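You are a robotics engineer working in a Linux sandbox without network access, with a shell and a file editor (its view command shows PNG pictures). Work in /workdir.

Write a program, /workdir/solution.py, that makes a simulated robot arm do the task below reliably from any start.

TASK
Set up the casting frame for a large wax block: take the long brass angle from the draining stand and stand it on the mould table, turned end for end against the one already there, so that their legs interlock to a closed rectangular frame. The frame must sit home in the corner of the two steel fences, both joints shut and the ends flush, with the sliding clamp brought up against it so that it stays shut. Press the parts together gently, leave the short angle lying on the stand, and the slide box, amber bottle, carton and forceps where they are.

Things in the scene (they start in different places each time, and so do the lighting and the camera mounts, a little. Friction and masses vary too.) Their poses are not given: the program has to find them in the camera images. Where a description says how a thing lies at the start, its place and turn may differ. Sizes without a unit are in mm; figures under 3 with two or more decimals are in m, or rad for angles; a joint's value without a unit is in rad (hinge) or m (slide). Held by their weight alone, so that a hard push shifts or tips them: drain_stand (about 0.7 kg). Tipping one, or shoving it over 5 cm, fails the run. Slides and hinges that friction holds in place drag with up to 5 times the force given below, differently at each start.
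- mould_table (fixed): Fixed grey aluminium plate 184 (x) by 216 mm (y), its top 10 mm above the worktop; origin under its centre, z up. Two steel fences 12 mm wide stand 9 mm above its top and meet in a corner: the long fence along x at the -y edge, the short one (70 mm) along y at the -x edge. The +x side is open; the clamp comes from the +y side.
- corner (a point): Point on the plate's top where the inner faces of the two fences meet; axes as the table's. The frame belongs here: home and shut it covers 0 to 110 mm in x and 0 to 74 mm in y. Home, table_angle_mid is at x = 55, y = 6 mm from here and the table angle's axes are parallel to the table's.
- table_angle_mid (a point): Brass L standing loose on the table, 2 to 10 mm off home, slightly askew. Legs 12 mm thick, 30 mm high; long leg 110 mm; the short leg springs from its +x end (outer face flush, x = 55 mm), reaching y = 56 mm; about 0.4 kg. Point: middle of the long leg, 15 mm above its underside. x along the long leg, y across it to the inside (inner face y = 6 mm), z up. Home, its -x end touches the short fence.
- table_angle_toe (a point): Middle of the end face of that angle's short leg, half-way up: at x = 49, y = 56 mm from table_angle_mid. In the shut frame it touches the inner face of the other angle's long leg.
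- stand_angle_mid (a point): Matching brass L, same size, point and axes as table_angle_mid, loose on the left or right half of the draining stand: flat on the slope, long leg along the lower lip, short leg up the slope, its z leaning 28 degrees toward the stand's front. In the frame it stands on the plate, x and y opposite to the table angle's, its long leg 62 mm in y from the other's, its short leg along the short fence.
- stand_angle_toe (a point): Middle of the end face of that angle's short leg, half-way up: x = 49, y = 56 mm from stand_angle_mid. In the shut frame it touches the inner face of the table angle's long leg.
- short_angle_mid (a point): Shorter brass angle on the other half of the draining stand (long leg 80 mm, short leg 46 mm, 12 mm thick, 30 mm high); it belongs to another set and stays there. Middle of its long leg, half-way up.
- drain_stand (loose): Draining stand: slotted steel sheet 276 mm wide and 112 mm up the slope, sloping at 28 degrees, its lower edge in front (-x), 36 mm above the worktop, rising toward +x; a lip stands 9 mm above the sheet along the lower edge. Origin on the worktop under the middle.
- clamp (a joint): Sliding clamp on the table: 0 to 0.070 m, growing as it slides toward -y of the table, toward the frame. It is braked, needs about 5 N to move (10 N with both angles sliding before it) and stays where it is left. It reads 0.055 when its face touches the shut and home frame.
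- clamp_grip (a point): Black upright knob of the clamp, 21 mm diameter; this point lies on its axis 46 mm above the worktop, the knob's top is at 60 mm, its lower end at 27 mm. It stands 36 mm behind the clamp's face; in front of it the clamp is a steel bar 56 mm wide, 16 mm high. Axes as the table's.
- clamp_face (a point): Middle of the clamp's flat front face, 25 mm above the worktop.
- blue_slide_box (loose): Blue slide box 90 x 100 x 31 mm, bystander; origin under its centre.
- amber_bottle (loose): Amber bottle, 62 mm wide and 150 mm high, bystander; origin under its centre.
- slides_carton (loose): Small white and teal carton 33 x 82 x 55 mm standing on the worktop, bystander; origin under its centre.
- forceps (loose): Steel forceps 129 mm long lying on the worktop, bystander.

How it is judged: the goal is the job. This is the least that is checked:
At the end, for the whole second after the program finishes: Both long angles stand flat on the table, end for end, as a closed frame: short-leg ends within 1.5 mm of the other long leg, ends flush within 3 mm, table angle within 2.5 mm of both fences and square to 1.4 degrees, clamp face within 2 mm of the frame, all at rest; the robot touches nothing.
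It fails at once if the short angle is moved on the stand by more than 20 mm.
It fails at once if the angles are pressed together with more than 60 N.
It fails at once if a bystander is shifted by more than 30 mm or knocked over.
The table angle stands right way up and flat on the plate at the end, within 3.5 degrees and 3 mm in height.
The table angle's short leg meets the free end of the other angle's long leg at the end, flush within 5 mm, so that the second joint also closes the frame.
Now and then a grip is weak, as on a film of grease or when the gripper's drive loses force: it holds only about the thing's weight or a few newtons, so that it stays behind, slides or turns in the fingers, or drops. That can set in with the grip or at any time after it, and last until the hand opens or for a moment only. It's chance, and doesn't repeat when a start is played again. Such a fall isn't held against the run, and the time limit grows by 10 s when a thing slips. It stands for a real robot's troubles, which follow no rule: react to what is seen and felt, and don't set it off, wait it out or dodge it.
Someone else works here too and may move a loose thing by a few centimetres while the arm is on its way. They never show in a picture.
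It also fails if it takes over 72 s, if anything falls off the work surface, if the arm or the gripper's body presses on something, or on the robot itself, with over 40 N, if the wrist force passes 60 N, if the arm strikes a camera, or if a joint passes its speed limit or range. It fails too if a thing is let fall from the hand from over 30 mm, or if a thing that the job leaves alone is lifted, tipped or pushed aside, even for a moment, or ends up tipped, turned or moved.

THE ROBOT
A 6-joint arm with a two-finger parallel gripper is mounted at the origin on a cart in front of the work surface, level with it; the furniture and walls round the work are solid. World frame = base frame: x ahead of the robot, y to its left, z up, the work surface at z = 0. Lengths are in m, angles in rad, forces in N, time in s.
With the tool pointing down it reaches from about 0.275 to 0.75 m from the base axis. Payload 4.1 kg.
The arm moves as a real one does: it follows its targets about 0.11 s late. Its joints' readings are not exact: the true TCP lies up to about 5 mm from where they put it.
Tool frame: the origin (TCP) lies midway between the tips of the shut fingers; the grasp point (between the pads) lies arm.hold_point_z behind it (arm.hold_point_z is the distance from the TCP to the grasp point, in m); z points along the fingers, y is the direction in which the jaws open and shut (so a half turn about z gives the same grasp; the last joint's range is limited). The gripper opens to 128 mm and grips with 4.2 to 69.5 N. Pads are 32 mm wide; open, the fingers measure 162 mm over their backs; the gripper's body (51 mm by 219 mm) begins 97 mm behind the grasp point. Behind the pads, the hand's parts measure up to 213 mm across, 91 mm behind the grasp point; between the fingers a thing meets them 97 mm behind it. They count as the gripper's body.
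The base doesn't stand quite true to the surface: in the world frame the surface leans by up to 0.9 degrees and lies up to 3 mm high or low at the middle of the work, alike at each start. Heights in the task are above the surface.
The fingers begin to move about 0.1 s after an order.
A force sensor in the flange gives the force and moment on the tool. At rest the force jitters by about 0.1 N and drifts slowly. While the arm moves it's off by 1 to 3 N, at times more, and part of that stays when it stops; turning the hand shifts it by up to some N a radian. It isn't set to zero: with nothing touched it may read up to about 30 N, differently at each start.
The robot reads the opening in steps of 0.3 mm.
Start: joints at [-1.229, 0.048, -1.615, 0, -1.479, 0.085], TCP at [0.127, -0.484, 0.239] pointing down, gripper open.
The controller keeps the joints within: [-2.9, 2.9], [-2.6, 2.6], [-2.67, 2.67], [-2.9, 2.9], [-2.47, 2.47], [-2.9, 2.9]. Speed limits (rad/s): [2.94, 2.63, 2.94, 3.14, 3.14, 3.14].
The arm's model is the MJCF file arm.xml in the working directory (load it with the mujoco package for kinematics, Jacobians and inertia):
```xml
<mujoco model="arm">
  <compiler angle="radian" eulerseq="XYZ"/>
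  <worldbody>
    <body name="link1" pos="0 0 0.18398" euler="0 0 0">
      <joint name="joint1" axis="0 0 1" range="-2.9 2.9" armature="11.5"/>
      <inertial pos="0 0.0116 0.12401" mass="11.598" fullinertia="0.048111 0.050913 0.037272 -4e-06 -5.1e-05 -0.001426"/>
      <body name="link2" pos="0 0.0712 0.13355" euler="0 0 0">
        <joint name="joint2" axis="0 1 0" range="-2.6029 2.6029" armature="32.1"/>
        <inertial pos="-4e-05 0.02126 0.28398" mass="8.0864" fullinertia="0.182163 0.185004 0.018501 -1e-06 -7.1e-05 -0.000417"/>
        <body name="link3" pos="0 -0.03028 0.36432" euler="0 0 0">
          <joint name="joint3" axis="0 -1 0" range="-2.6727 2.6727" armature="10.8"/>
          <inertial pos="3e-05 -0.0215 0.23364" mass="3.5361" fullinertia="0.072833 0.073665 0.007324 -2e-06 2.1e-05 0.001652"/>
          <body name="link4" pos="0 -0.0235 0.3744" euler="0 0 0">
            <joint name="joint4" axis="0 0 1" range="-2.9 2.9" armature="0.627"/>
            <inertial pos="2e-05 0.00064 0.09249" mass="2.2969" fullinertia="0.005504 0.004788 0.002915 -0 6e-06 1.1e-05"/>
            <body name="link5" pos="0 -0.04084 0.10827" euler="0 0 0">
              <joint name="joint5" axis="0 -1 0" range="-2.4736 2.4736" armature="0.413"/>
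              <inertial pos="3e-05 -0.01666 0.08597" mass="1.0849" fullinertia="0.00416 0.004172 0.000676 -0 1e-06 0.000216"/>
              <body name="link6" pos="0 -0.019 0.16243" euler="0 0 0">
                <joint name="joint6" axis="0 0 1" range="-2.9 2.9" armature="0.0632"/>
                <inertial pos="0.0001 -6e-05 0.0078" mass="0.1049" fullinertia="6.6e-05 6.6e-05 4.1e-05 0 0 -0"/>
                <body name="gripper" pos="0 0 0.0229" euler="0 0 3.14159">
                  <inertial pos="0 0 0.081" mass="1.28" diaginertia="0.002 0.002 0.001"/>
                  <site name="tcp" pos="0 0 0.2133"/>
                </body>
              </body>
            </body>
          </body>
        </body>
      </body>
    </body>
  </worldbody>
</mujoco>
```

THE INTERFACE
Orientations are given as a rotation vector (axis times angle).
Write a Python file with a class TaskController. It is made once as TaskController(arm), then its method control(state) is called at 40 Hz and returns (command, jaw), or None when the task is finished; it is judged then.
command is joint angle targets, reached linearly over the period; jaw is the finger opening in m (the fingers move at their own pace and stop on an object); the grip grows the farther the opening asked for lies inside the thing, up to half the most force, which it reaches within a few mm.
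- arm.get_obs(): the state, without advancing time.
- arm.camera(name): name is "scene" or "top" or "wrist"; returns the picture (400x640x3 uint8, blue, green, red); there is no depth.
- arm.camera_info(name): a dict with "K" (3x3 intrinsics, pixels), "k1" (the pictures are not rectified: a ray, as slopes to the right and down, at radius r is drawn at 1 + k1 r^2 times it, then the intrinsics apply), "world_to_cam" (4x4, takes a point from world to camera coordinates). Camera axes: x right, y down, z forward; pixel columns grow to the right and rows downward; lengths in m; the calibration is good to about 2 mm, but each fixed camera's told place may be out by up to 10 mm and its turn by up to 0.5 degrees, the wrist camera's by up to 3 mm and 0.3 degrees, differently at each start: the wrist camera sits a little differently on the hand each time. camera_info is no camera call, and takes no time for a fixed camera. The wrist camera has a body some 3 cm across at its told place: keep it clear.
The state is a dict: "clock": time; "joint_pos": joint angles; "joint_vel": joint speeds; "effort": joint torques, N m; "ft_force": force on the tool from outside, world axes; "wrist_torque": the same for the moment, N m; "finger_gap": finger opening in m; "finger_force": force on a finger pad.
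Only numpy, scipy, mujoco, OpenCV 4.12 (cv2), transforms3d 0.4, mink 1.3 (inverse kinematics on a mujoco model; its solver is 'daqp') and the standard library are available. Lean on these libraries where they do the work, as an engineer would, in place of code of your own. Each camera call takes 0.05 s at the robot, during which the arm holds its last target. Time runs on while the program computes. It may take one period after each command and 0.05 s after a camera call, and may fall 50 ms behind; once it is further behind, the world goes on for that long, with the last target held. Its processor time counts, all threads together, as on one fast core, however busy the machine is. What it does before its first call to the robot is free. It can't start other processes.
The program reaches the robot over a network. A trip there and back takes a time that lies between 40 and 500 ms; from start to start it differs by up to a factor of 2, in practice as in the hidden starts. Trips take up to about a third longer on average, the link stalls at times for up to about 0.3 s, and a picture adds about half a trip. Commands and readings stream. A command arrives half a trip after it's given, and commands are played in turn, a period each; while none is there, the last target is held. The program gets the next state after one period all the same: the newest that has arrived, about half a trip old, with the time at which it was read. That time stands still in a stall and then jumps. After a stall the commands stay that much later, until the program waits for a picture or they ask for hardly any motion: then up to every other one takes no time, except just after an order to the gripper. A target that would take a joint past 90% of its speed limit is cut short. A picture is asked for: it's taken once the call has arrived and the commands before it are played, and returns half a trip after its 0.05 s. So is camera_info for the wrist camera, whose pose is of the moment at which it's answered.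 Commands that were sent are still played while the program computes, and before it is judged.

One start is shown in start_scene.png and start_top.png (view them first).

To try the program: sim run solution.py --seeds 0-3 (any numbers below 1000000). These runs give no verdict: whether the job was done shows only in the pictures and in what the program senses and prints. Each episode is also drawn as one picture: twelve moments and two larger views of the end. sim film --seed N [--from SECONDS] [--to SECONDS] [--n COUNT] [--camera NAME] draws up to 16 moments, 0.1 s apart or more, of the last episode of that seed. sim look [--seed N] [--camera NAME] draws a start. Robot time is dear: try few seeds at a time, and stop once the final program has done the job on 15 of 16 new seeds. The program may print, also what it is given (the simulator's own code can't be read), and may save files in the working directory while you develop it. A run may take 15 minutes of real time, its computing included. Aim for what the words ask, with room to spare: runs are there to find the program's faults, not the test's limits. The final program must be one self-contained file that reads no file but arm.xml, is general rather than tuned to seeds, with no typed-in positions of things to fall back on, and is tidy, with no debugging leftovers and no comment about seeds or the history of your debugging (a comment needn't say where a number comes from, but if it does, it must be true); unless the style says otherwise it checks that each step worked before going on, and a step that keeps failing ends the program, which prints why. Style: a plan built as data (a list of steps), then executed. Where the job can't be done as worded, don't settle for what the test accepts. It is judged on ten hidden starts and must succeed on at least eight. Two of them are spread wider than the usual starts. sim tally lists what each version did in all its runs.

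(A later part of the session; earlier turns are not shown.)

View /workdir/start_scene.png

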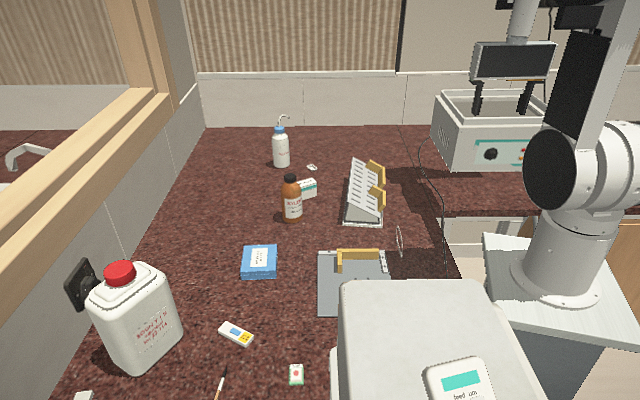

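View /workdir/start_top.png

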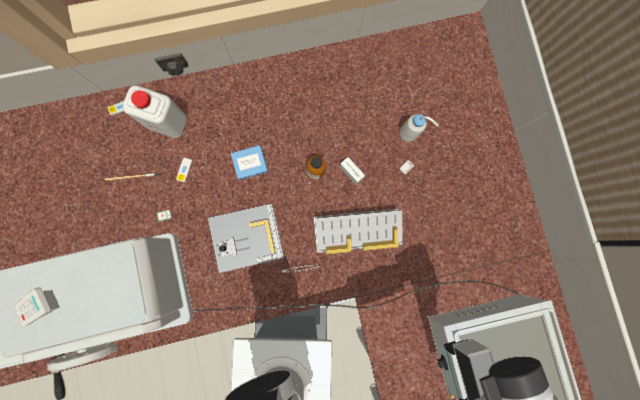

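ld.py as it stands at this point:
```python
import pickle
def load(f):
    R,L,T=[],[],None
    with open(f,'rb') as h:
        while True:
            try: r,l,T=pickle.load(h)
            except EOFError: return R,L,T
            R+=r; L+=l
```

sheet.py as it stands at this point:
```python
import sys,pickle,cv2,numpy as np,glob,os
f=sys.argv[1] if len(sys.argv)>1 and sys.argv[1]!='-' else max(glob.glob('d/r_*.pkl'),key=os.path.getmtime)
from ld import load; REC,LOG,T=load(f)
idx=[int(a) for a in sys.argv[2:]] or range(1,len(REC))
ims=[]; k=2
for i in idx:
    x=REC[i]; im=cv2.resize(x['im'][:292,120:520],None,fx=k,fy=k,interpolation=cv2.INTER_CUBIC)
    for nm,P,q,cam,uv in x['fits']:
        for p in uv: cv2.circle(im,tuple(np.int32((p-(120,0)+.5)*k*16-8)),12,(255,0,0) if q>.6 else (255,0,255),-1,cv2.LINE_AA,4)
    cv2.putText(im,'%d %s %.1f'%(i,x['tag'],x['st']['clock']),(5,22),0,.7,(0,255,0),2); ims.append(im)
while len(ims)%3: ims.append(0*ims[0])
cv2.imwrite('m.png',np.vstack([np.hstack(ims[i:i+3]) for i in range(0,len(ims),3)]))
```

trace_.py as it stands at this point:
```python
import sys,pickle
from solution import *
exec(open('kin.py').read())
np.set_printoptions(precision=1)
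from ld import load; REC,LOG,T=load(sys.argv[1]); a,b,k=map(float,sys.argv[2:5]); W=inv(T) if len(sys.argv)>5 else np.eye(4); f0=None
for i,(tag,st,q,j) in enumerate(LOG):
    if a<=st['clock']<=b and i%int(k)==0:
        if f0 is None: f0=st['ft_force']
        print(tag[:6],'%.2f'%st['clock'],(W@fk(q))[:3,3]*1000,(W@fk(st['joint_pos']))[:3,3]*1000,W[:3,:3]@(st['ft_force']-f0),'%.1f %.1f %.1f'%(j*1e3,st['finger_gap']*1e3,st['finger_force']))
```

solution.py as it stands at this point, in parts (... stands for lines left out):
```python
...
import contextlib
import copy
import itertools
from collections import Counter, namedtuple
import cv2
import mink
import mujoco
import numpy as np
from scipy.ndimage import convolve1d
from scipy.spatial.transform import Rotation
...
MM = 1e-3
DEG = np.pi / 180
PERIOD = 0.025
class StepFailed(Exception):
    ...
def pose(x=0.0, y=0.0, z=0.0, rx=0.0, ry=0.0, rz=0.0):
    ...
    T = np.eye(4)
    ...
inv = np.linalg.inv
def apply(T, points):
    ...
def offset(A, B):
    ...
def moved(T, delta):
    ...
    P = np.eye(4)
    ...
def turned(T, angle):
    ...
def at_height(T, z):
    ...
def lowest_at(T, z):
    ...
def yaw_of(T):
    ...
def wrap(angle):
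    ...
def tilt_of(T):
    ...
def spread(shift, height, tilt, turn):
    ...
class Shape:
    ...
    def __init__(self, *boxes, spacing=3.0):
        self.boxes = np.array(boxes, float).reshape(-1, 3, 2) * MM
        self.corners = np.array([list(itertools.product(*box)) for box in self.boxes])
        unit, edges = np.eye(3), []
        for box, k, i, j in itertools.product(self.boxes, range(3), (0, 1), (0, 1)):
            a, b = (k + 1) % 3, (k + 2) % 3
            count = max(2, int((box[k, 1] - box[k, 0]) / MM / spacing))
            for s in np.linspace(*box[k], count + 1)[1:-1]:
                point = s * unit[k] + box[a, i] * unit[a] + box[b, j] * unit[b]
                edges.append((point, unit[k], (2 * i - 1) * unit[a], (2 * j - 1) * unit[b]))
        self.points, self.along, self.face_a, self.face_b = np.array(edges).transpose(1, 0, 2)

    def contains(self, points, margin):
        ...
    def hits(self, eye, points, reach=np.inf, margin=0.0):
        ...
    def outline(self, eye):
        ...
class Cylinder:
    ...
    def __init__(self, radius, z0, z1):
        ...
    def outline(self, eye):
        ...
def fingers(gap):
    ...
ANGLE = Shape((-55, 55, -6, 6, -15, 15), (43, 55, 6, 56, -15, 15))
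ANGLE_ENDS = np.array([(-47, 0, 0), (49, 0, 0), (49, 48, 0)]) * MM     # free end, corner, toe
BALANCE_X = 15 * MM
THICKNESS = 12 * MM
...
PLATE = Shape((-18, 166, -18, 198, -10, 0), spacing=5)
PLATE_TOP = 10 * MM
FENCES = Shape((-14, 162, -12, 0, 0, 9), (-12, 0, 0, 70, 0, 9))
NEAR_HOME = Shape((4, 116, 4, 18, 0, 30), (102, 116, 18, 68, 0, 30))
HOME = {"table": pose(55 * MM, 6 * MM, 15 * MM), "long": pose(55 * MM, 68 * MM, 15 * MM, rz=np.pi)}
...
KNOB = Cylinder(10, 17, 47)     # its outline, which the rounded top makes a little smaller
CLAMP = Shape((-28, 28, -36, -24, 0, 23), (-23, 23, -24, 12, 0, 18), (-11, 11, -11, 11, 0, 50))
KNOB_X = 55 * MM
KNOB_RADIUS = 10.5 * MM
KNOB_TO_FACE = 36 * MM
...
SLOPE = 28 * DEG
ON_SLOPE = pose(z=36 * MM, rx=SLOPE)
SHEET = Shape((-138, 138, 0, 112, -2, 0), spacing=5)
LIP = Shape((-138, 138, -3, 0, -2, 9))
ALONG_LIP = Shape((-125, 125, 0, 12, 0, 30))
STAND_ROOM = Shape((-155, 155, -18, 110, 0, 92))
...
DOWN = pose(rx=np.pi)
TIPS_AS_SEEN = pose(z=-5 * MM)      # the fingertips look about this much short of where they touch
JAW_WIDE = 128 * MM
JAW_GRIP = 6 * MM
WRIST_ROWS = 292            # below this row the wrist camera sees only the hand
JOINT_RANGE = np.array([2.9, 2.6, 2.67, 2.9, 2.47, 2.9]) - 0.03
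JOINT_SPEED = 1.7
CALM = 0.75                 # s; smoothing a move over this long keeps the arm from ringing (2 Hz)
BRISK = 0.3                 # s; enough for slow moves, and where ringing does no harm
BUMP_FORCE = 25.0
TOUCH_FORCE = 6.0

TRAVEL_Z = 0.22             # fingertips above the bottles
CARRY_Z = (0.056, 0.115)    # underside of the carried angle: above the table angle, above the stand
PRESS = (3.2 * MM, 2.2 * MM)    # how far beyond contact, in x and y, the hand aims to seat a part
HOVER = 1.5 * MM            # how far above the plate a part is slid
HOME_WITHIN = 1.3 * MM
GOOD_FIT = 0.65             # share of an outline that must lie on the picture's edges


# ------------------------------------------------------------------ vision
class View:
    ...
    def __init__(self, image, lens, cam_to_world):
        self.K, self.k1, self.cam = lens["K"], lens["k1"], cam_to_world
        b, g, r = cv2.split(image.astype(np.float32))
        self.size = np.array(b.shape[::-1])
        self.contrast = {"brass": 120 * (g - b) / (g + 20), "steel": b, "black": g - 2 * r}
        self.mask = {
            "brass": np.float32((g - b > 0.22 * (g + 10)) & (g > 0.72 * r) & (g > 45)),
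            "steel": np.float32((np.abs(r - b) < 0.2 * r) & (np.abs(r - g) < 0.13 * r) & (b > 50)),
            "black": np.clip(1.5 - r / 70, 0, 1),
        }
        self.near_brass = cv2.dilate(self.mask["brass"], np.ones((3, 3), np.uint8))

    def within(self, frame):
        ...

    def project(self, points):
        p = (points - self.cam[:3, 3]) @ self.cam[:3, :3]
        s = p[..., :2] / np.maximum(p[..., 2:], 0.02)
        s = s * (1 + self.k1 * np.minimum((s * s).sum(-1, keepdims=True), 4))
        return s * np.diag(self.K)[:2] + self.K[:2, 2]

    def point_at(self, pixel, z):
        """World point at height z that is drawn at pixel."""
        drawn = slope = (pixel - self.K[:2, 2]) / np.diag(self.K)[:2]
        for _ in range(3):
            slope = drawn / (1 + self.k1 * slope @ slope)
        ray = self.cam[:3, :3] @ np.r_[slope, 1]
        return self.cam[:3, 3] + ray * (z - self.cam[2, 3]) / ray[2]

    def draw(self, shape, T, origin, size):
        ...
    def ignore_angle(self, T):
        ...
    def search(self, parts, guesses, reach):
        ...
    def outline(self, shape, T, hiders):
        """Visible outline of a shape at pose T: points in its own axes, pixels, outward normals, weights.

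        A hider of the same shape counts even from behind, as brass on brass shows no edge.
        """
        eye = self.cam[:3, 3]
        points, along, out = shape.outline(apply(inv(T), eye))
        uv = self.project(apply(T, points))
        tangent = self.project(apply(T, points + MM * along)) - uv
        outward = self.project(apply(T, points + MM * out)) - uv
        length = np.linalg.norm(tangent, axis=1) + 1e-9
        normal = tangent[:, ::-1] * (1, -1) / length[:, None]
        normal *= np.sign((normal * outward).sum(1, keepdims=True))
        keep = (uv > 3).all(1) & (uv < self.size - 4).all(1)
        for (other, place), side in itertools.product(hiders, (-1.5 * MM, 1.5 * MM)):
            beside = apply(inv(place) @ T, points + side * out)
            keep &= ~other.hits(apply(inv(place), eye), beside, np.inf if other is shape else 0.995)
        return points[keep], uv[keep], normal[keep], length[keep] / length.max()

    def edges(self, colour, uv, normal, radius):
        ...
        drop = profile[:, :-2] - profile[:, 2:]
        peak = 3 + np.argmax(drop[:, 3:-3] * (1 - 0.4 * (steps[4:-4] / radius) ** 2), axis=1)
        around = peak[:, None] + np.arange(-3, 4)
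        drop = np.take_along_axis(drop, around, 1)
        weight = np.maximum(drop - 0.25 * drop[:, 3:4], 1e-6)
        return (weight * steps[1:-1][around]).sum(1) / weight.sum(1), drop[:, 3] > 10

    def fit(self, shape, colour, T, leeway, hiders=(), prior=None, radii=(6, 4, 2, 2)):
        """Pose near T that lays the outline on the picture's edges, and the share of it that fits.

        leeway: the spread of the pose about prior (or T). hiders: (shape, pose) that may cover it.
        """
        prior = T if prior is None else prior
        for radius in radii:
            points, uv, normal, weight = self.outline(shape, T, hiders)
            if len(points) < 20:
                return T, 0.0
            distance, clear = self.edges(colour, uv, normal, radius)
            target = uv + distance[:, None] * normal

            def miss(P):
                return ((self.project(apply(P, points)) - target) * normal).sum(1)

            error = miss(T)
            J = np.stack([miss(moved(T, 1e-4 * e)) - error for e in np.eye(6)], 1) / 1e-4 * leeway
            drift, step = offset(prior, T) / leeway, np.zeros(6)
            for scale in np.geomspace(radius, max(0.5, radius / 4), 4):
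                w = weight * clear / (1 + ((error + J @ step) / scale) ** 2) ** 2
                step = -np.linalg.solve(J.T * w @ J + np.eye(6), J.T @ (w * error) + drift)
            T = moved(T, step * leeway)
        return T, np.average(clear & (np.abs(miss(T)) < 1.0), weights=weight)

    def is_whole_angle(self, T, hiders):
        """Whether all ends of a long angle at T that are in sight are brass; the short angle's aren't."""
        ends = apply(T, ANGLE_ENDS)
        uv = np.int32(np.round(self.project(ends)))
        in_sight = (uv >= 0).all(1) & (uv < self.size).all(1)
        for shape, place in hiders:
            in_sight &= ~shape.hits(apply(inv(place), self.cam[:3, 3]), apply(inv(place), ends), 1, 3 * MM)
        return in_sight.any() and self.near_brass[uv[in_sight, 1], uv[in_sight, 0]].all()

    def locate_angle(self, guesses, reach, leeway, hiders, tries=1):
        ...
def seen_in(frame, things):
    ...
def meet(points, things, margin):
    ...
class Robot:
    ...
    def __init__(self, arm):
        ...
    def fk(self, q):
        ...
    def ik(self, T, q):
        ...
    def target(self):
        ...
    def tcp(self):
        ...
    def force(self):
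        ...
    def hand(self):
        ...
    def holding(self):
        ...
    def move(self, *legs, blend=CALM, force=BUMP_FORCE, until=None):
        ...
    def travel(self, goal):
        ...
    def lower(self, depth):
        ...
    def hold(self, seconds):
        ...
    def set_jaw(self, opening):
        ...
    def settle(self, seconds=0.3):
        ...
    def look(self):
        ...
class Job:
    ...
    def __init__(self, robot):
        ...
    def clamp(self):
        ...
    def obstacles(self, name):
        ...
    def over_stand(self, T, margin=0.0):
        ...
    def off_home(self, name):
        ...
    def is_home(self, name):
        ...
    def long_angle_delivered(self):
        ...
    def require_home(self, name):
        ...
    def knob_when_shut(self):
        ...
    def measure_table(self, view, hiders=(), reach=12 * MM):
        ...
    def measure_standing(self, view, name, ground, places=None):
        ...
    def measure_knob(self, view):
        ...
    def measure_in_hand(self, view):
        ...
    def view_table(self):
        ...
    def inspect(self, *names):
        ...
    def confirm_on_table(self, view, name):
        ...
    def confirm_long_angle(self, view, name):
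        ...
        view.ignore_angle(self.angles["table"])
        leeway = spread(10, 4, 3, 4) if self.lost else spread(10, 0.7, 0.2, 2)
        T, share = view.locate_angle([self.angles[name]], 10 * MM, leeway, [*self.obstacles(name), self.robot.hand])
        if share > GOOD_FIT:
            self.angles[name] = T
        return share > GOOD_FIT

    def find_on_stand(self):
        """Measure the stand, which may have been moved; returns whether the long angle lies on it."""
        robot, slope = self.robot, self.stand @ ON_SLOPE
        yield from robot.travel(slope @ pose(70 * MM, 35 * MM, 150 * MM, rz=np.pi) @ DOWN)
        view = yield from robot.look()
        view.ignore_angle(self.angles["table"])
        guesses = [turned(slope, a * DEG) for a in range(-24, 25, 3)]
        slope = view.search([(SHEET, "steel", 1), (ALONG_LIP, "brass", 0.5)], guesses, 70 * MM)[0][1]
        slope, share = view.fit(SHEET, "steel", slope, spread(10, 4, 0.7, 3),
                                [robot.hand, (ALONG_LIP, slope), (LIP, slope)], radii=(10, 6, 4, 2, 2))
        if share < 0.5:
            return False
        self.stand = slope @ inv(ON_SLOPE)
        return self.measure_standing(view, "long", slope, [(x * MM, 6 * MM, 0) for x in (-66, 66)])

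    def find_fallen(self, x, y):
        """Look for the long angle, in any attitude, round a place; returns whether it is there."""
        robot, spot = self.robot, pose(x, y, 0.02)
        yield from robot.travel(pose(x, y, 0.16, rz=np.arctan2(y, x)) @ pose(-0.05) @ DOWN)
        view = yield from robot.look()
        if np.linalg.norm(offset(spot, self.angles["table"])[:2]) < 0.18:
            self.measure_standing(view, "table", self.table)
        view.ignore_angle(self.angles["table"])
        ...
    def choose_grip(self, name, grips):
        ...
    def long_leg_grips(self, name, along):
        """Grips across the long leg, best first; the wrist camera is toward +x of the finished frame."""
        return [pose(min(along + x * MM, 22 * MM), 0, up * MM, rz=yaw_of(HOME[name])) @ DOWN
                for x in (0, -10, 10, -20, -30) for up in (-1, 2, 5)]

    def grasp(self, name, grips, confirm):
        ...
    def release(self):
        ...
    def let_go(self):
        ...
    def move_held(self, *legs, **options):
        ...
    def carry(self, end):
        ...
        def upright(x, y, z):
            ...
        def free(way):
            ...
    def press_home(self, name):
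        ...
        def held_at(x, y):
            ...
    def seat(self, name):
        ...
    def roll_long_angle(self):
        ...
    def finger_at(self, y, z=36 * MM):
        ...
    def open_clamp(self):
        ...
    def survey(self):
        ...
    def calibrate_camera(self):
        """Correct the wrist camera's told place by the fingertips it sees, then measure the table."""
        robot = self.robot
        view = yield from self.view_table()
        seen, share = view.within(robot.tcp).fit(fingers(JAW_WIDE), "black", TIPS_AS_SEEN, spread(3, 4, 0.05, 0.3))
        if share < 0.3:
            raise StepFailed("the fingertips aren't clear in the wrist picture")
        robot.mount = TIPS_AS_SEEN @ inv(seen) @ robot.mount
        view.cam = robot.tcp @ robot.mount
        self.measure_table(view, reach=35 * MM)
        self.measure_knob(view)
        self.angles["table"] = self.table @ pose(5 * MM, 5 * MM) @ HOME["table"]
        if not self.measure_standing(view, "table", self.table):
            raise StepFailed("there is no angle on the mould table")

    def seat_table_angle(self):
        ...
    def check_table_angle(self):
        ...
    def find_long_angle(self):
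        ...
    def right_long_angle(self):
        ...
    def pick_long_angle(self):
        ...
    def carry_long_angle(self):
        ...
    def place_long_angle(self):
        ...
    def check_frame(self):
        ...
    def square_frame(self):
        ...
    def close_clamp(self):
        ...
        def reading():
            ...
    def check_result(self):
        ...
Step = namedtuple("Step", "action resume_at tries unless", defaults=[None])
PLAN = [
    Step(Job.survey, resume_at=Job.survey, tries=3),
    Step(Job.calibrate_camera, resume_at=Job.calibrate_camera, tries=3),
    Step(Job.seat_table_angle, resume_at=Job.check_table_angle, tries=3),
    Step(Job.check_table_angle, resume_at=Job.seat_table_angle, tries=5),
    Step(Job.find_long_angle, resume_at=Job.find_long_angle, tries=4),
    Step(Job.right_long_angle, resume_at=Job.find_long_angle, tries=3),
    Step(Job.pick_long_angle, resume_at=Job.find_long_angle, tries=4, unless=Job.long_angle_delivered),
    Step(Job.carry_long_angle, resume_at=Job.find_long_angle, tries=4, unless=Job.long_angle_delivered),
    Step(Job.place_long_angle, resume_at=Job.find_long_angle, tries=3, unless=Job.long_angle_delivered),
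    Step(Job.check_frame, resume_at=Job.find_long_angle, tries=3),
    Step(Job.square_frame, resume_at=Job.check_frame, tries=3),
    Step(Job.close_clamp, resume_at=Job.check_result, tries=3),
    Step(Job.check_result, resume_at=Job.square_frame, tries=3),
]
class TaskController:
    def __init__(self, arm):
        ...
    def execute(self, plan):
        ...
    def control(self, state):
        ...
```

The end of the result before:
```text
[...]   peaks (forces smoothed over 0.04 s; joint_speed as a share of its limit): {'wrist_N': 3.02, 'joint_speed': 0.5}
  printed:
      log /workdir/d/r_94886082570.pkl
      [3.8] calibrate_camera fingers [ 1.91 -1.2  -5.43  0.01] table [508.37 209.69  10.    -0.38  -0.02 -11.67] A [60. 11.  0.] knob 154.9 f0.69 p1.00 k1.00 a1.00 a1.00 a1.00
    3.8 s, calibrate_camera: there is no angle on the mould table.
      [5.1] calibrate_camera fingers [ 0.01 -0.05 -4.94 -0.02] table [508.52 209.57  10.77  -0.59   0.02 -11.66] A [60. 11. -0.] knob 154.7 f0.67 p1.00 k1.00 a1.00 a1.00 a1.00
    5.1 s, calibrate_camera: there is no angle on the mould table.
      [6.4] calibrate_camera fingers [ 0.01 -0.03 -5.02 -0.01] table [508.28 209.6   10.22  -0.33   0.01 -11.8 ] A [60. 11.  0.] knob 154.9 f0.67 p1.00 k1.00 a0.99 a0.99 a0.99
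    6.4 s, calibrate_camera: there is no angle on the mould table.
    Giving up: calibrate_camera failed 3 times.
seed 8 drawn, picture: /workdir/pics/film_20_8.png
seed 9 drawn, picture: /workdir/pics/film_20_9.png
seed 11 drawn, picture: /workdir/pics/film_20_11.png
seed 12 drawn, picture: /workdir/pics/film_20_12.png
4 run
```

```bash
cd /workdir; cat > t11.py <<'E'
from solution import *
from ld import load
np.set_printoptions(precision=2,suppress=True,linewidth=170)
REC,LOG,T=load('d/r_94886082570.pkl')
x=REC[1]; v=View(x['im'],x['lens'],x['cam']); k=5
for r,c in [(105,380),(150,397),(190,395),(105,350)]: print(x['im'][r,c])
a=cv2.resize(x['im'],None,fx=k,fy=k,interpolation=cv2.INTER_CUBIC)[60*k:250*k,200*k:440*k]
m=cv2.cvtColor(cv2.resize(np.uint8(v.mask['brass']*255),None,fx=k,fy=k,interpolation=0),cv2.COLOR_GRAY2BGR)[60*k:250*k,200*k:440*k]
cv2.imwrite('m2.png',np.hstack([a,m]))
E
python t11.py; python sheet.py d/r_94191594089.pkl 4 5 6 7 8 9; python trace_.py d/r_94191594089.pkl 24.5 28 4 t
```

View /workdir/m2.png

View /workdir/m.png

```text
[198 254 255]
[176 252 255]
[175 207 217]
[206 254 255]
place_ 24.56 [45.1 72.7 22.9] [45.2 72.7 25.3] [0. 0. 0.] 6.0 11.8 34.7
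place_ 24.67 [45.1 72.7 22. ] [45.1 72.7 24. ] [ 0.5 -0.2 -0.7] 6.0 11.8 34.7
place_ 24.76 [45.1 72.7 21.1] [45.1 72.7 23.1] [-0.6 -0.1 -0.4] 6.0 11.8 34.7
place_ 24.84 [45.1 72.7 20.2] [45.1 72.7 22.4] [-0.3 -0.   0.2] 6.0 11.8 34.7
place_ 24.96 [45.1 72.7 19.3] [45.2 72.7 21.4] [ 0.8  0.5 -0.2] 6.0 11.8 34.7
place_ 25.07 [45.1 72.7 18.4] [45.2 72.7 20.5] [ 0.7  0.4 -0.4] 6.0 11.8 34.7
place_ 25.17 [45.1 72.7 17.6] [45.1 72.7 19.6] [ 0.3  0.3 -0.2] 6.0 11.8 34.7
place_ 25.26 [45.2 72.7 17.2] [45.1 72.7 18.7] [0.8 0.5 0.3] 6.0 11.8 34.7
place_ 25.36 [45.2 72.7 17.1] [45.1 72.7 17.8] [ 0.5 -0.2 -0.4] 6.0 11.8 34.7
place_ 25.46 [45.1 72.6 17.1] [45.1 72.7 17.2] [-0.1  0.4 -0.7] 6.0 11.8 34.7
place_ 25.56 [44.9 72.3 17.1] [45.1 72.7 17. ] [-0.2  0.4 -0.2] 6.0 11.8 34.7
place_ 25.66 [44.3 71.6 17.2] [45.1 72.6 17. ] [ 0.  -0.1 -0.6] 6.0 11.8 34.7
place_ 25.76 [43.4 70.8 17.2] [45.  72.3 16.9] [-0.3  0.1 -0.6] 6.0 11.8 34.7
place_ 25.86 [42.3 70.  17.2] [44.3 71.7 16.5] [ 0.1  0.1 -0.2] 6.0 11.8 34.7
place_ 25.95 [41.3 69.3 17.2] [43.3 71.  16.4] [0.2 0.1 0. ] 6.0 11.8 34.7
place_ 26.06 [40.4 68.5 17.2] [42.2 70.  16.8] [-0.1 -0.   0.3] 6.0 11.8 34.7
place_ 26.06 [39.5 67.7 17.2] [42.2 70.  16.8] [-0.1 -0.   0.3] 6.0 11.8 34.7
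place_ 26.26 [38.7 67.1 17.2] [40.9 68.9 17.4] [-0.1  0.7 -0.9] 6.0 11.8 34.7
place_ 26.36 [38.2 66.7 17.2] [40.8 68.8 17.4] [ 0.4  1.2 -0.3] 6.0 11.8 34.7
place_ 26.47 [37.9 66.5 17.2] [40.7 68.8 17.2] [1.6 6.3 0.1] 6.0 11.8 34.8
place_ 26.56 [37.9 66.4 17.2] [39.8 68.7 17. ] [ 1.2  9.1 -0.2] 6.0 11.8 34.8
place_ 26.67 [37.9 66.4 17.2] [38.9 68.7 17. ] [ 1.9 11.4 -0.7] 6.0 11.8 34.8
place_ 26.76 [37.9 66.4 17.2] [38.6 68.7 17.2] [ 2.  12.2 -1. ] 6.0 11.8 34.8
place_ 26.87 [37.9 66.4 17.2] [38.5 68.6 17.2] [ 2.  12.6 -0.9] 26.0 11.8 34.8
place_ 26.97 [37.9 66.4 17.2] [38.5 68.6 17.2] [ 1.8 12.5 -1.1] 26.0 11.8 34.8
place_ 27.06 [37.9 66.4 17.2] [38.6 67.1 17.4] [-0.6 -0.4  2.9] 26.0 20.2 0.0
place_ 27.15 [37.9 66.4 18.8] [38.5 66.2 17.4] [0.2 0.3 3.2] 26.0 25.1 0.0
place_ 27.26 [37.9 66.4 24. ] [38.3 65.9 17.4] [-0.2  0.6  3. ] 26.0 25.9 0.0
place_ 27.37 [37.9 66.5 33.8] [37.4 65.9 17.9] [0.5 0.3 2.8] 26.0 26.1 0.0
place_ 27.45 [37.9 66.5 46.4] [36.3 65.9 20.4] [-0.4  0.7  1.4] 26.0 26.1 0.0
place_ 27.56 [37.9 66.5 57.6] [36.2 65.8 29.4] [0.4 0.5 1.9] 26.0 26.1 0.0
place_ 27.66 [37.9 66.6 64.3] [37.5 65.7 42.9] [-0.8  0.7  3.1] 26.0 26.1 0.0
place_ 27.75 [37.9 66.6 66.9] [39.2 65.7 56. ] [-0.8  1.5  3.3] 26.0 26.1 0.0
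check_ 27.87 [37.9 66.6 67.3] [40.3 66.  66.8] [-0.1  0.3  5. ] 128.0 26.1 0.0
check_ 27.96 [37.8 66.6 68.9] [39.5 66.3 68.7] [-0.6  0.5  3.4] 128.0 26.1 0.0
```

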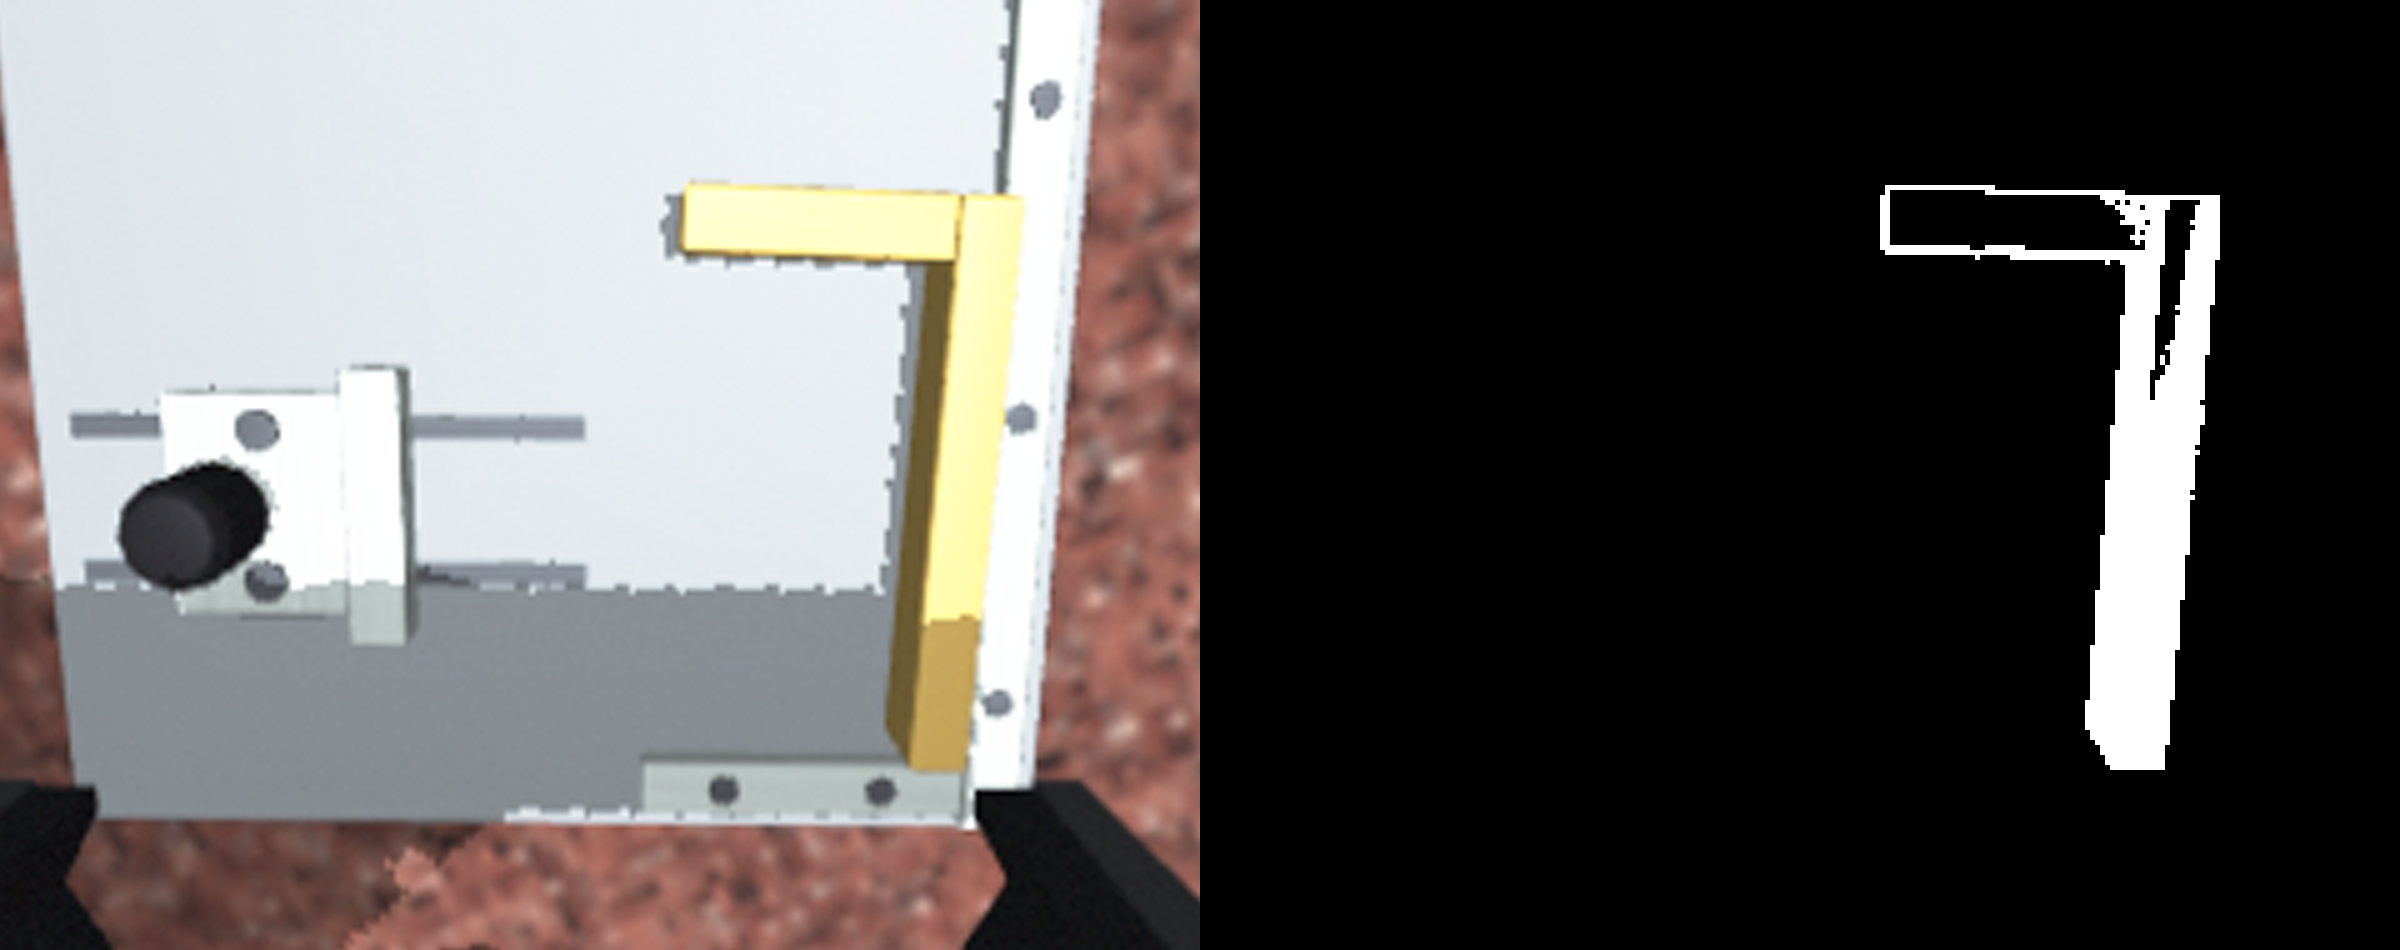

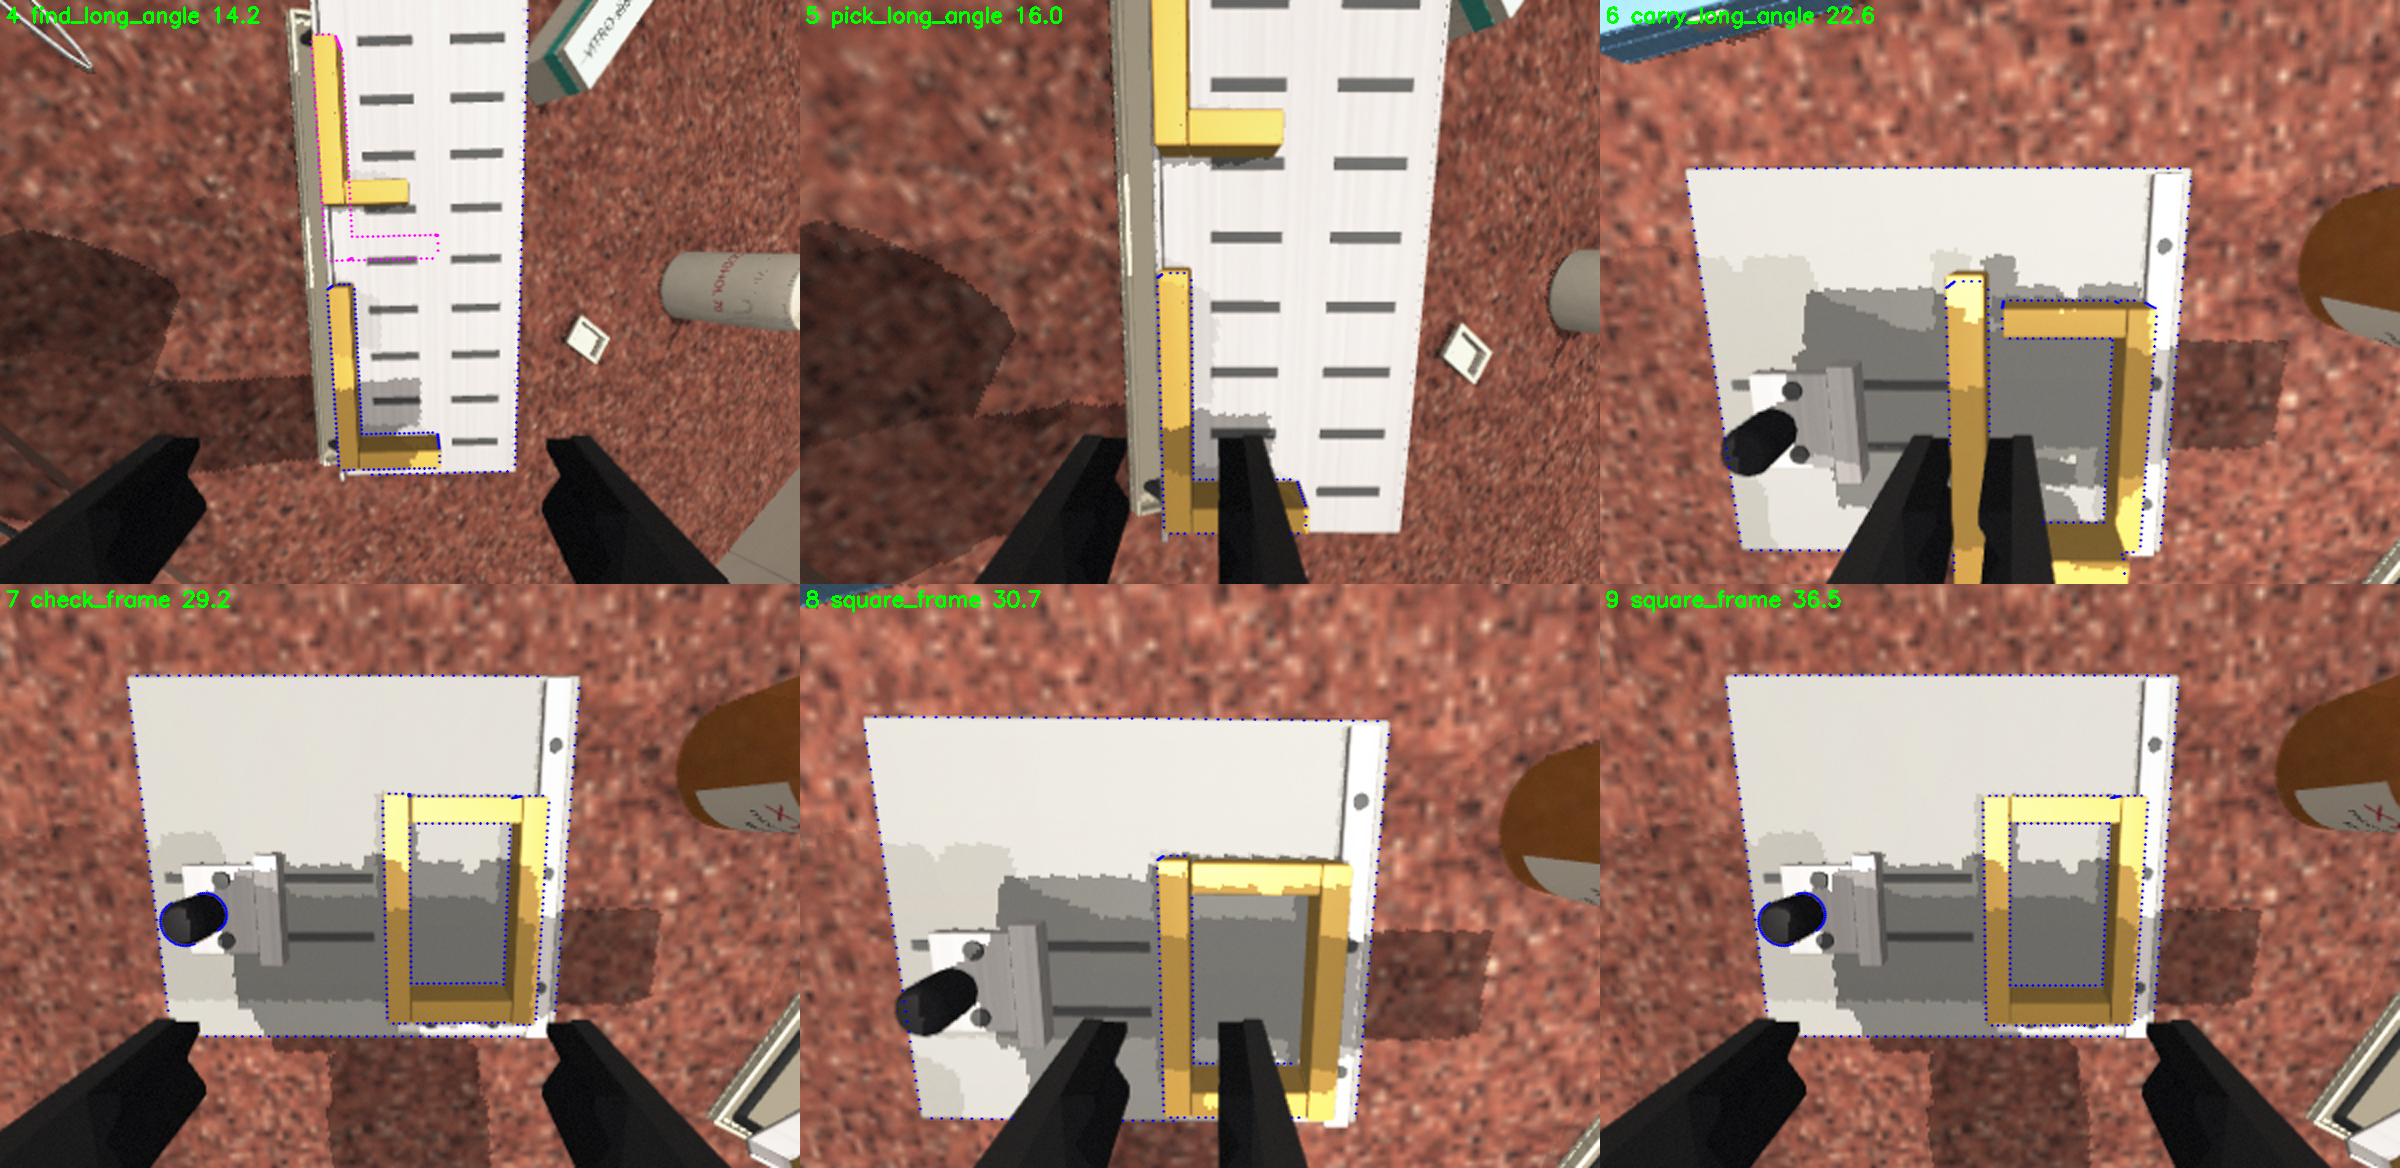

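```bash
cd /workdir; python - <<'E'
s=open('solution.py').read()
def rep(a,b,n=1):
    global s
    assert s.count(a)==n,(a,s.count(a)); s=s.replace(a,b)
def cut(a,b,new=''):
    global s
    i=s.index(a); j=s.index(b,i); s=s[:i]+new+s[j:]
rep('''        self.mask = {
            "brass": np.float32((g - b > 0.22 * (g + 10))''','''        yellow = g - b > np.where(g > 245, 20, 0.22 * (g + 10))     # glare leaves brass only a tint
        self.mask = {
            "brass": np.float32(yellow''')
rep('cv2.dilate(self.mask["brass"], np.ones((3, 3), np.uint8))','cv2.dilate(self.mask["brass"], np.ones((9, 9), np.uint8))')
rep("count = max(2, int(","count = max(7, int(")
rep("radii=(6, 4, 2, 2)):","radii=(6, 5, 3, 2, 2)):")
cut("    def find_on_stand(self):","        return self.measure_standing(view, \"long\", slope",'''    def find_on_stand(self):
        """Measure the stand, which may have been moved; returns whether the long angle lies on it."""
        robot = self.robot
        for _ in range(3):
            last = self.stand @ ON_SLOPE
            yield from robot.travel(last @ pose(50 * MM, 35 * MM, 170 * MM, rz=np.pi) @ DOWN)
            view = yield from robot.look()
            view.ignore_angle(self.angles["table"])
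            guesses = [turned(last, a * DEG) for a in range(-24, 25, 3)]
            slope = view.search([(SHEET, "steel", 1), (ALONG_LIP, "brass", 0.5)], guesses, 70 * MM)[0][1]
            slope, share = view.fit(SHEET, "steel", slope, spread(10, 3, 0.7, 3),
                                    [robot.hand, (ALONG_LIP, slope), (LIP, slope)], radii=(10, 6, 4, 2, 2))
            if share < 0.5:
                return False
            self.stand = slope @ inv(ON_SLOPE)
            if view.in_picture(apply(slope, SHEET.corners[0]), 6).all():    # its length gives its distance
                break
''')
rep('''    def point_at(self''','''    def in_picture(self, points, border):
        uv = self.project(points)
        return (uv > border).all(1) & (uv < self.size - 1 - border).all(1)

    def point_at(self''')
rep("keep = (uv > 3).all(1) & (uv < self.size - 4).all(1)","keep = self.in_picture(apply(T, points), 3)")
rep('''        uv = np.int32(np.round(self.project(ends)))
        in_sight = (uv >= 0).all(1) & (uv < self.size).all(1)
''','''        in_sight = self.in_picture(ends, 0)
''')
rep("        return in_sight.any() and self.near_brass[uv[in_sight, 1], uv[in_sight, 0]].all()","        u, v = np.int32(self.project(ends[in_sight]).round()).T\n        return in_sight.any() and self.near_brass[v, u].all()")
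rep('''        self.measure_table(view, reach=35 * MM)
''','''        self.measure_table(view, reach=35 * MM)
        self.stand = at_height(self.stand, self.table[2, 3] - PLATE_TOP)
''')
rep("PRESS = (3.2 * MM, 2.2 * MM)","PRESS = (3.6 * MM, 2.2 * MM)")
rep("for up in (-1, 2, 5)","for up in (-0.5, 2, 5)")
open('solution.py','w').write(s)
E
cat > t12.py <<'E'
from solution import *
from ld import load
import glob
np.set_printoptions(precision=2,suppress=True,linewidth=170)
def show(T): return np.r_[T[:3,3]*1000,Rotation.from_matrix(T[:3,:3]).as_euler('xyz',degrees=True)].round(2)
for f in sorted(glob.glob('d/r_*.pkl')):
  try: REC,LOG,T=load(f)
  except Exception: continue
  for x in REC:
    if x['tag'][:5]=='carry' and len(x['fits'])>2:
      f1=x['fits'][1]; v=View(x['im'],x['lens'],f1[3]); tcp=x['cam']@inv(x['mount'])
      H=[(fingers(.0118),np.eye(4)),(ANGLE,inv(tcp)@x['fits'][0][1]@HOME['table'])]
      E0=inv(pose(.015,0,-.001,rz=np.pi)@DOWN); o=[]
      for E in (E0,pose(z=.005)@E0,pose(x=.005)@E0):
       for lw in (spread(3,3,.3,.5),):
        P,q=v.fit(ANGLE,'brass',E,lw,H); o+= [show(DOWN@P@pose(rz=np.pi))[:3],round(q,2)]
      print(f,*o)
  z=[(x['tag'][:7],round(k[1][2,3]*1e3,1)) for x in REC[1:] for k in x['fits'] if k[0]=='plate']; print('    ',[a[1].item() for a in z])
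E
python t12.py
```

```text
     []
     []
d/r_225148782.pkl [15.24  0.19  3.19] 0.99 [15.    0.22  1.88] 0.97 [15.36  0.19  3.34] 0.99
d/r_225148782.pkl [15.23  0.27  3.41] 0.97 [14.7   0.29  2.21] 0.91 [15.4   0.27  3.63] 0.97
     [8.2, 10.8, 11.3, 12.0, 12.1, 10.9, 10.7]
d/r_225148874.pkl [15.2   0.34  3.59] 0.99 [15.    0.4   1.99] 0.87 [15.29  0.34  3.73] 0.99
     [10.1, 12.1, 12.4, 12.8, 11.4, 11.6]
d/r_225330769.pkl [15.17  0.61  2.68] 0.99 [14.91  0.67  1.37] 0.99 [15.27  0.61  2.83] 0.99
     [9.5, 9.4, 9.5, 10.2, 9.0, 9.9]
d/r_225330782.pkl [15.37  0.57  2.73] 0.99 [15.16  0.62  1.63] 0.99 [15.48  0.56  2.9 ] 0.99
d/r_225330782.pkl [17.39  0.12  5.93] 0.98 [17.27  0.65 -1.38] 0.81 [17.57  0.12  6.09] 0.91
     [10.0, 9.7, 10.2, 9.7, 10.1, 10.2, 9.9, 10.8, 10.5, 10.9, 10.6, 10.5, 10.2, 10.5, 10.2]
d/r_225330901.pkl [14.97  0.28  2.42] 0.84 [14.49  0.32  0.83] 0.82 [15.1   0.29  2.61] 0.86
     [10.9, 11.0, 11.4, 11.9, 11.4, 11.5, 11.1, 11.6, 11.5, 11.8]
d/r_94106191281.pkl [14.94  0.29  2.45] 0.87 [14.63  0.32  1.2 ] 0.85 [20.    0.37  0.62] 0.47
     [11.3, 11.8, 12.4, 12.7, 11.5, 12.8]
d/r_94191594089.pkl [17.57  0.02  6.43] 0.97 [17.31  0.61 -1.06] 0.8 [17.71  0.02  6.63] 0.98
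     [10.2, 10.4, 10.5, 11.3, 9.9, 10.8, 10.0, 9.3]
d/r_94807460965.pkl [15.16  0.22  1.78] 0.98 [14.79  0.25  0.63] 0.98 [15.25  0.22  1.92] 0.98
     [10.6, 10.2, 11.2, 11.6, 10.5, 9.7]
     [10.0, 10.8, 10.2]
```

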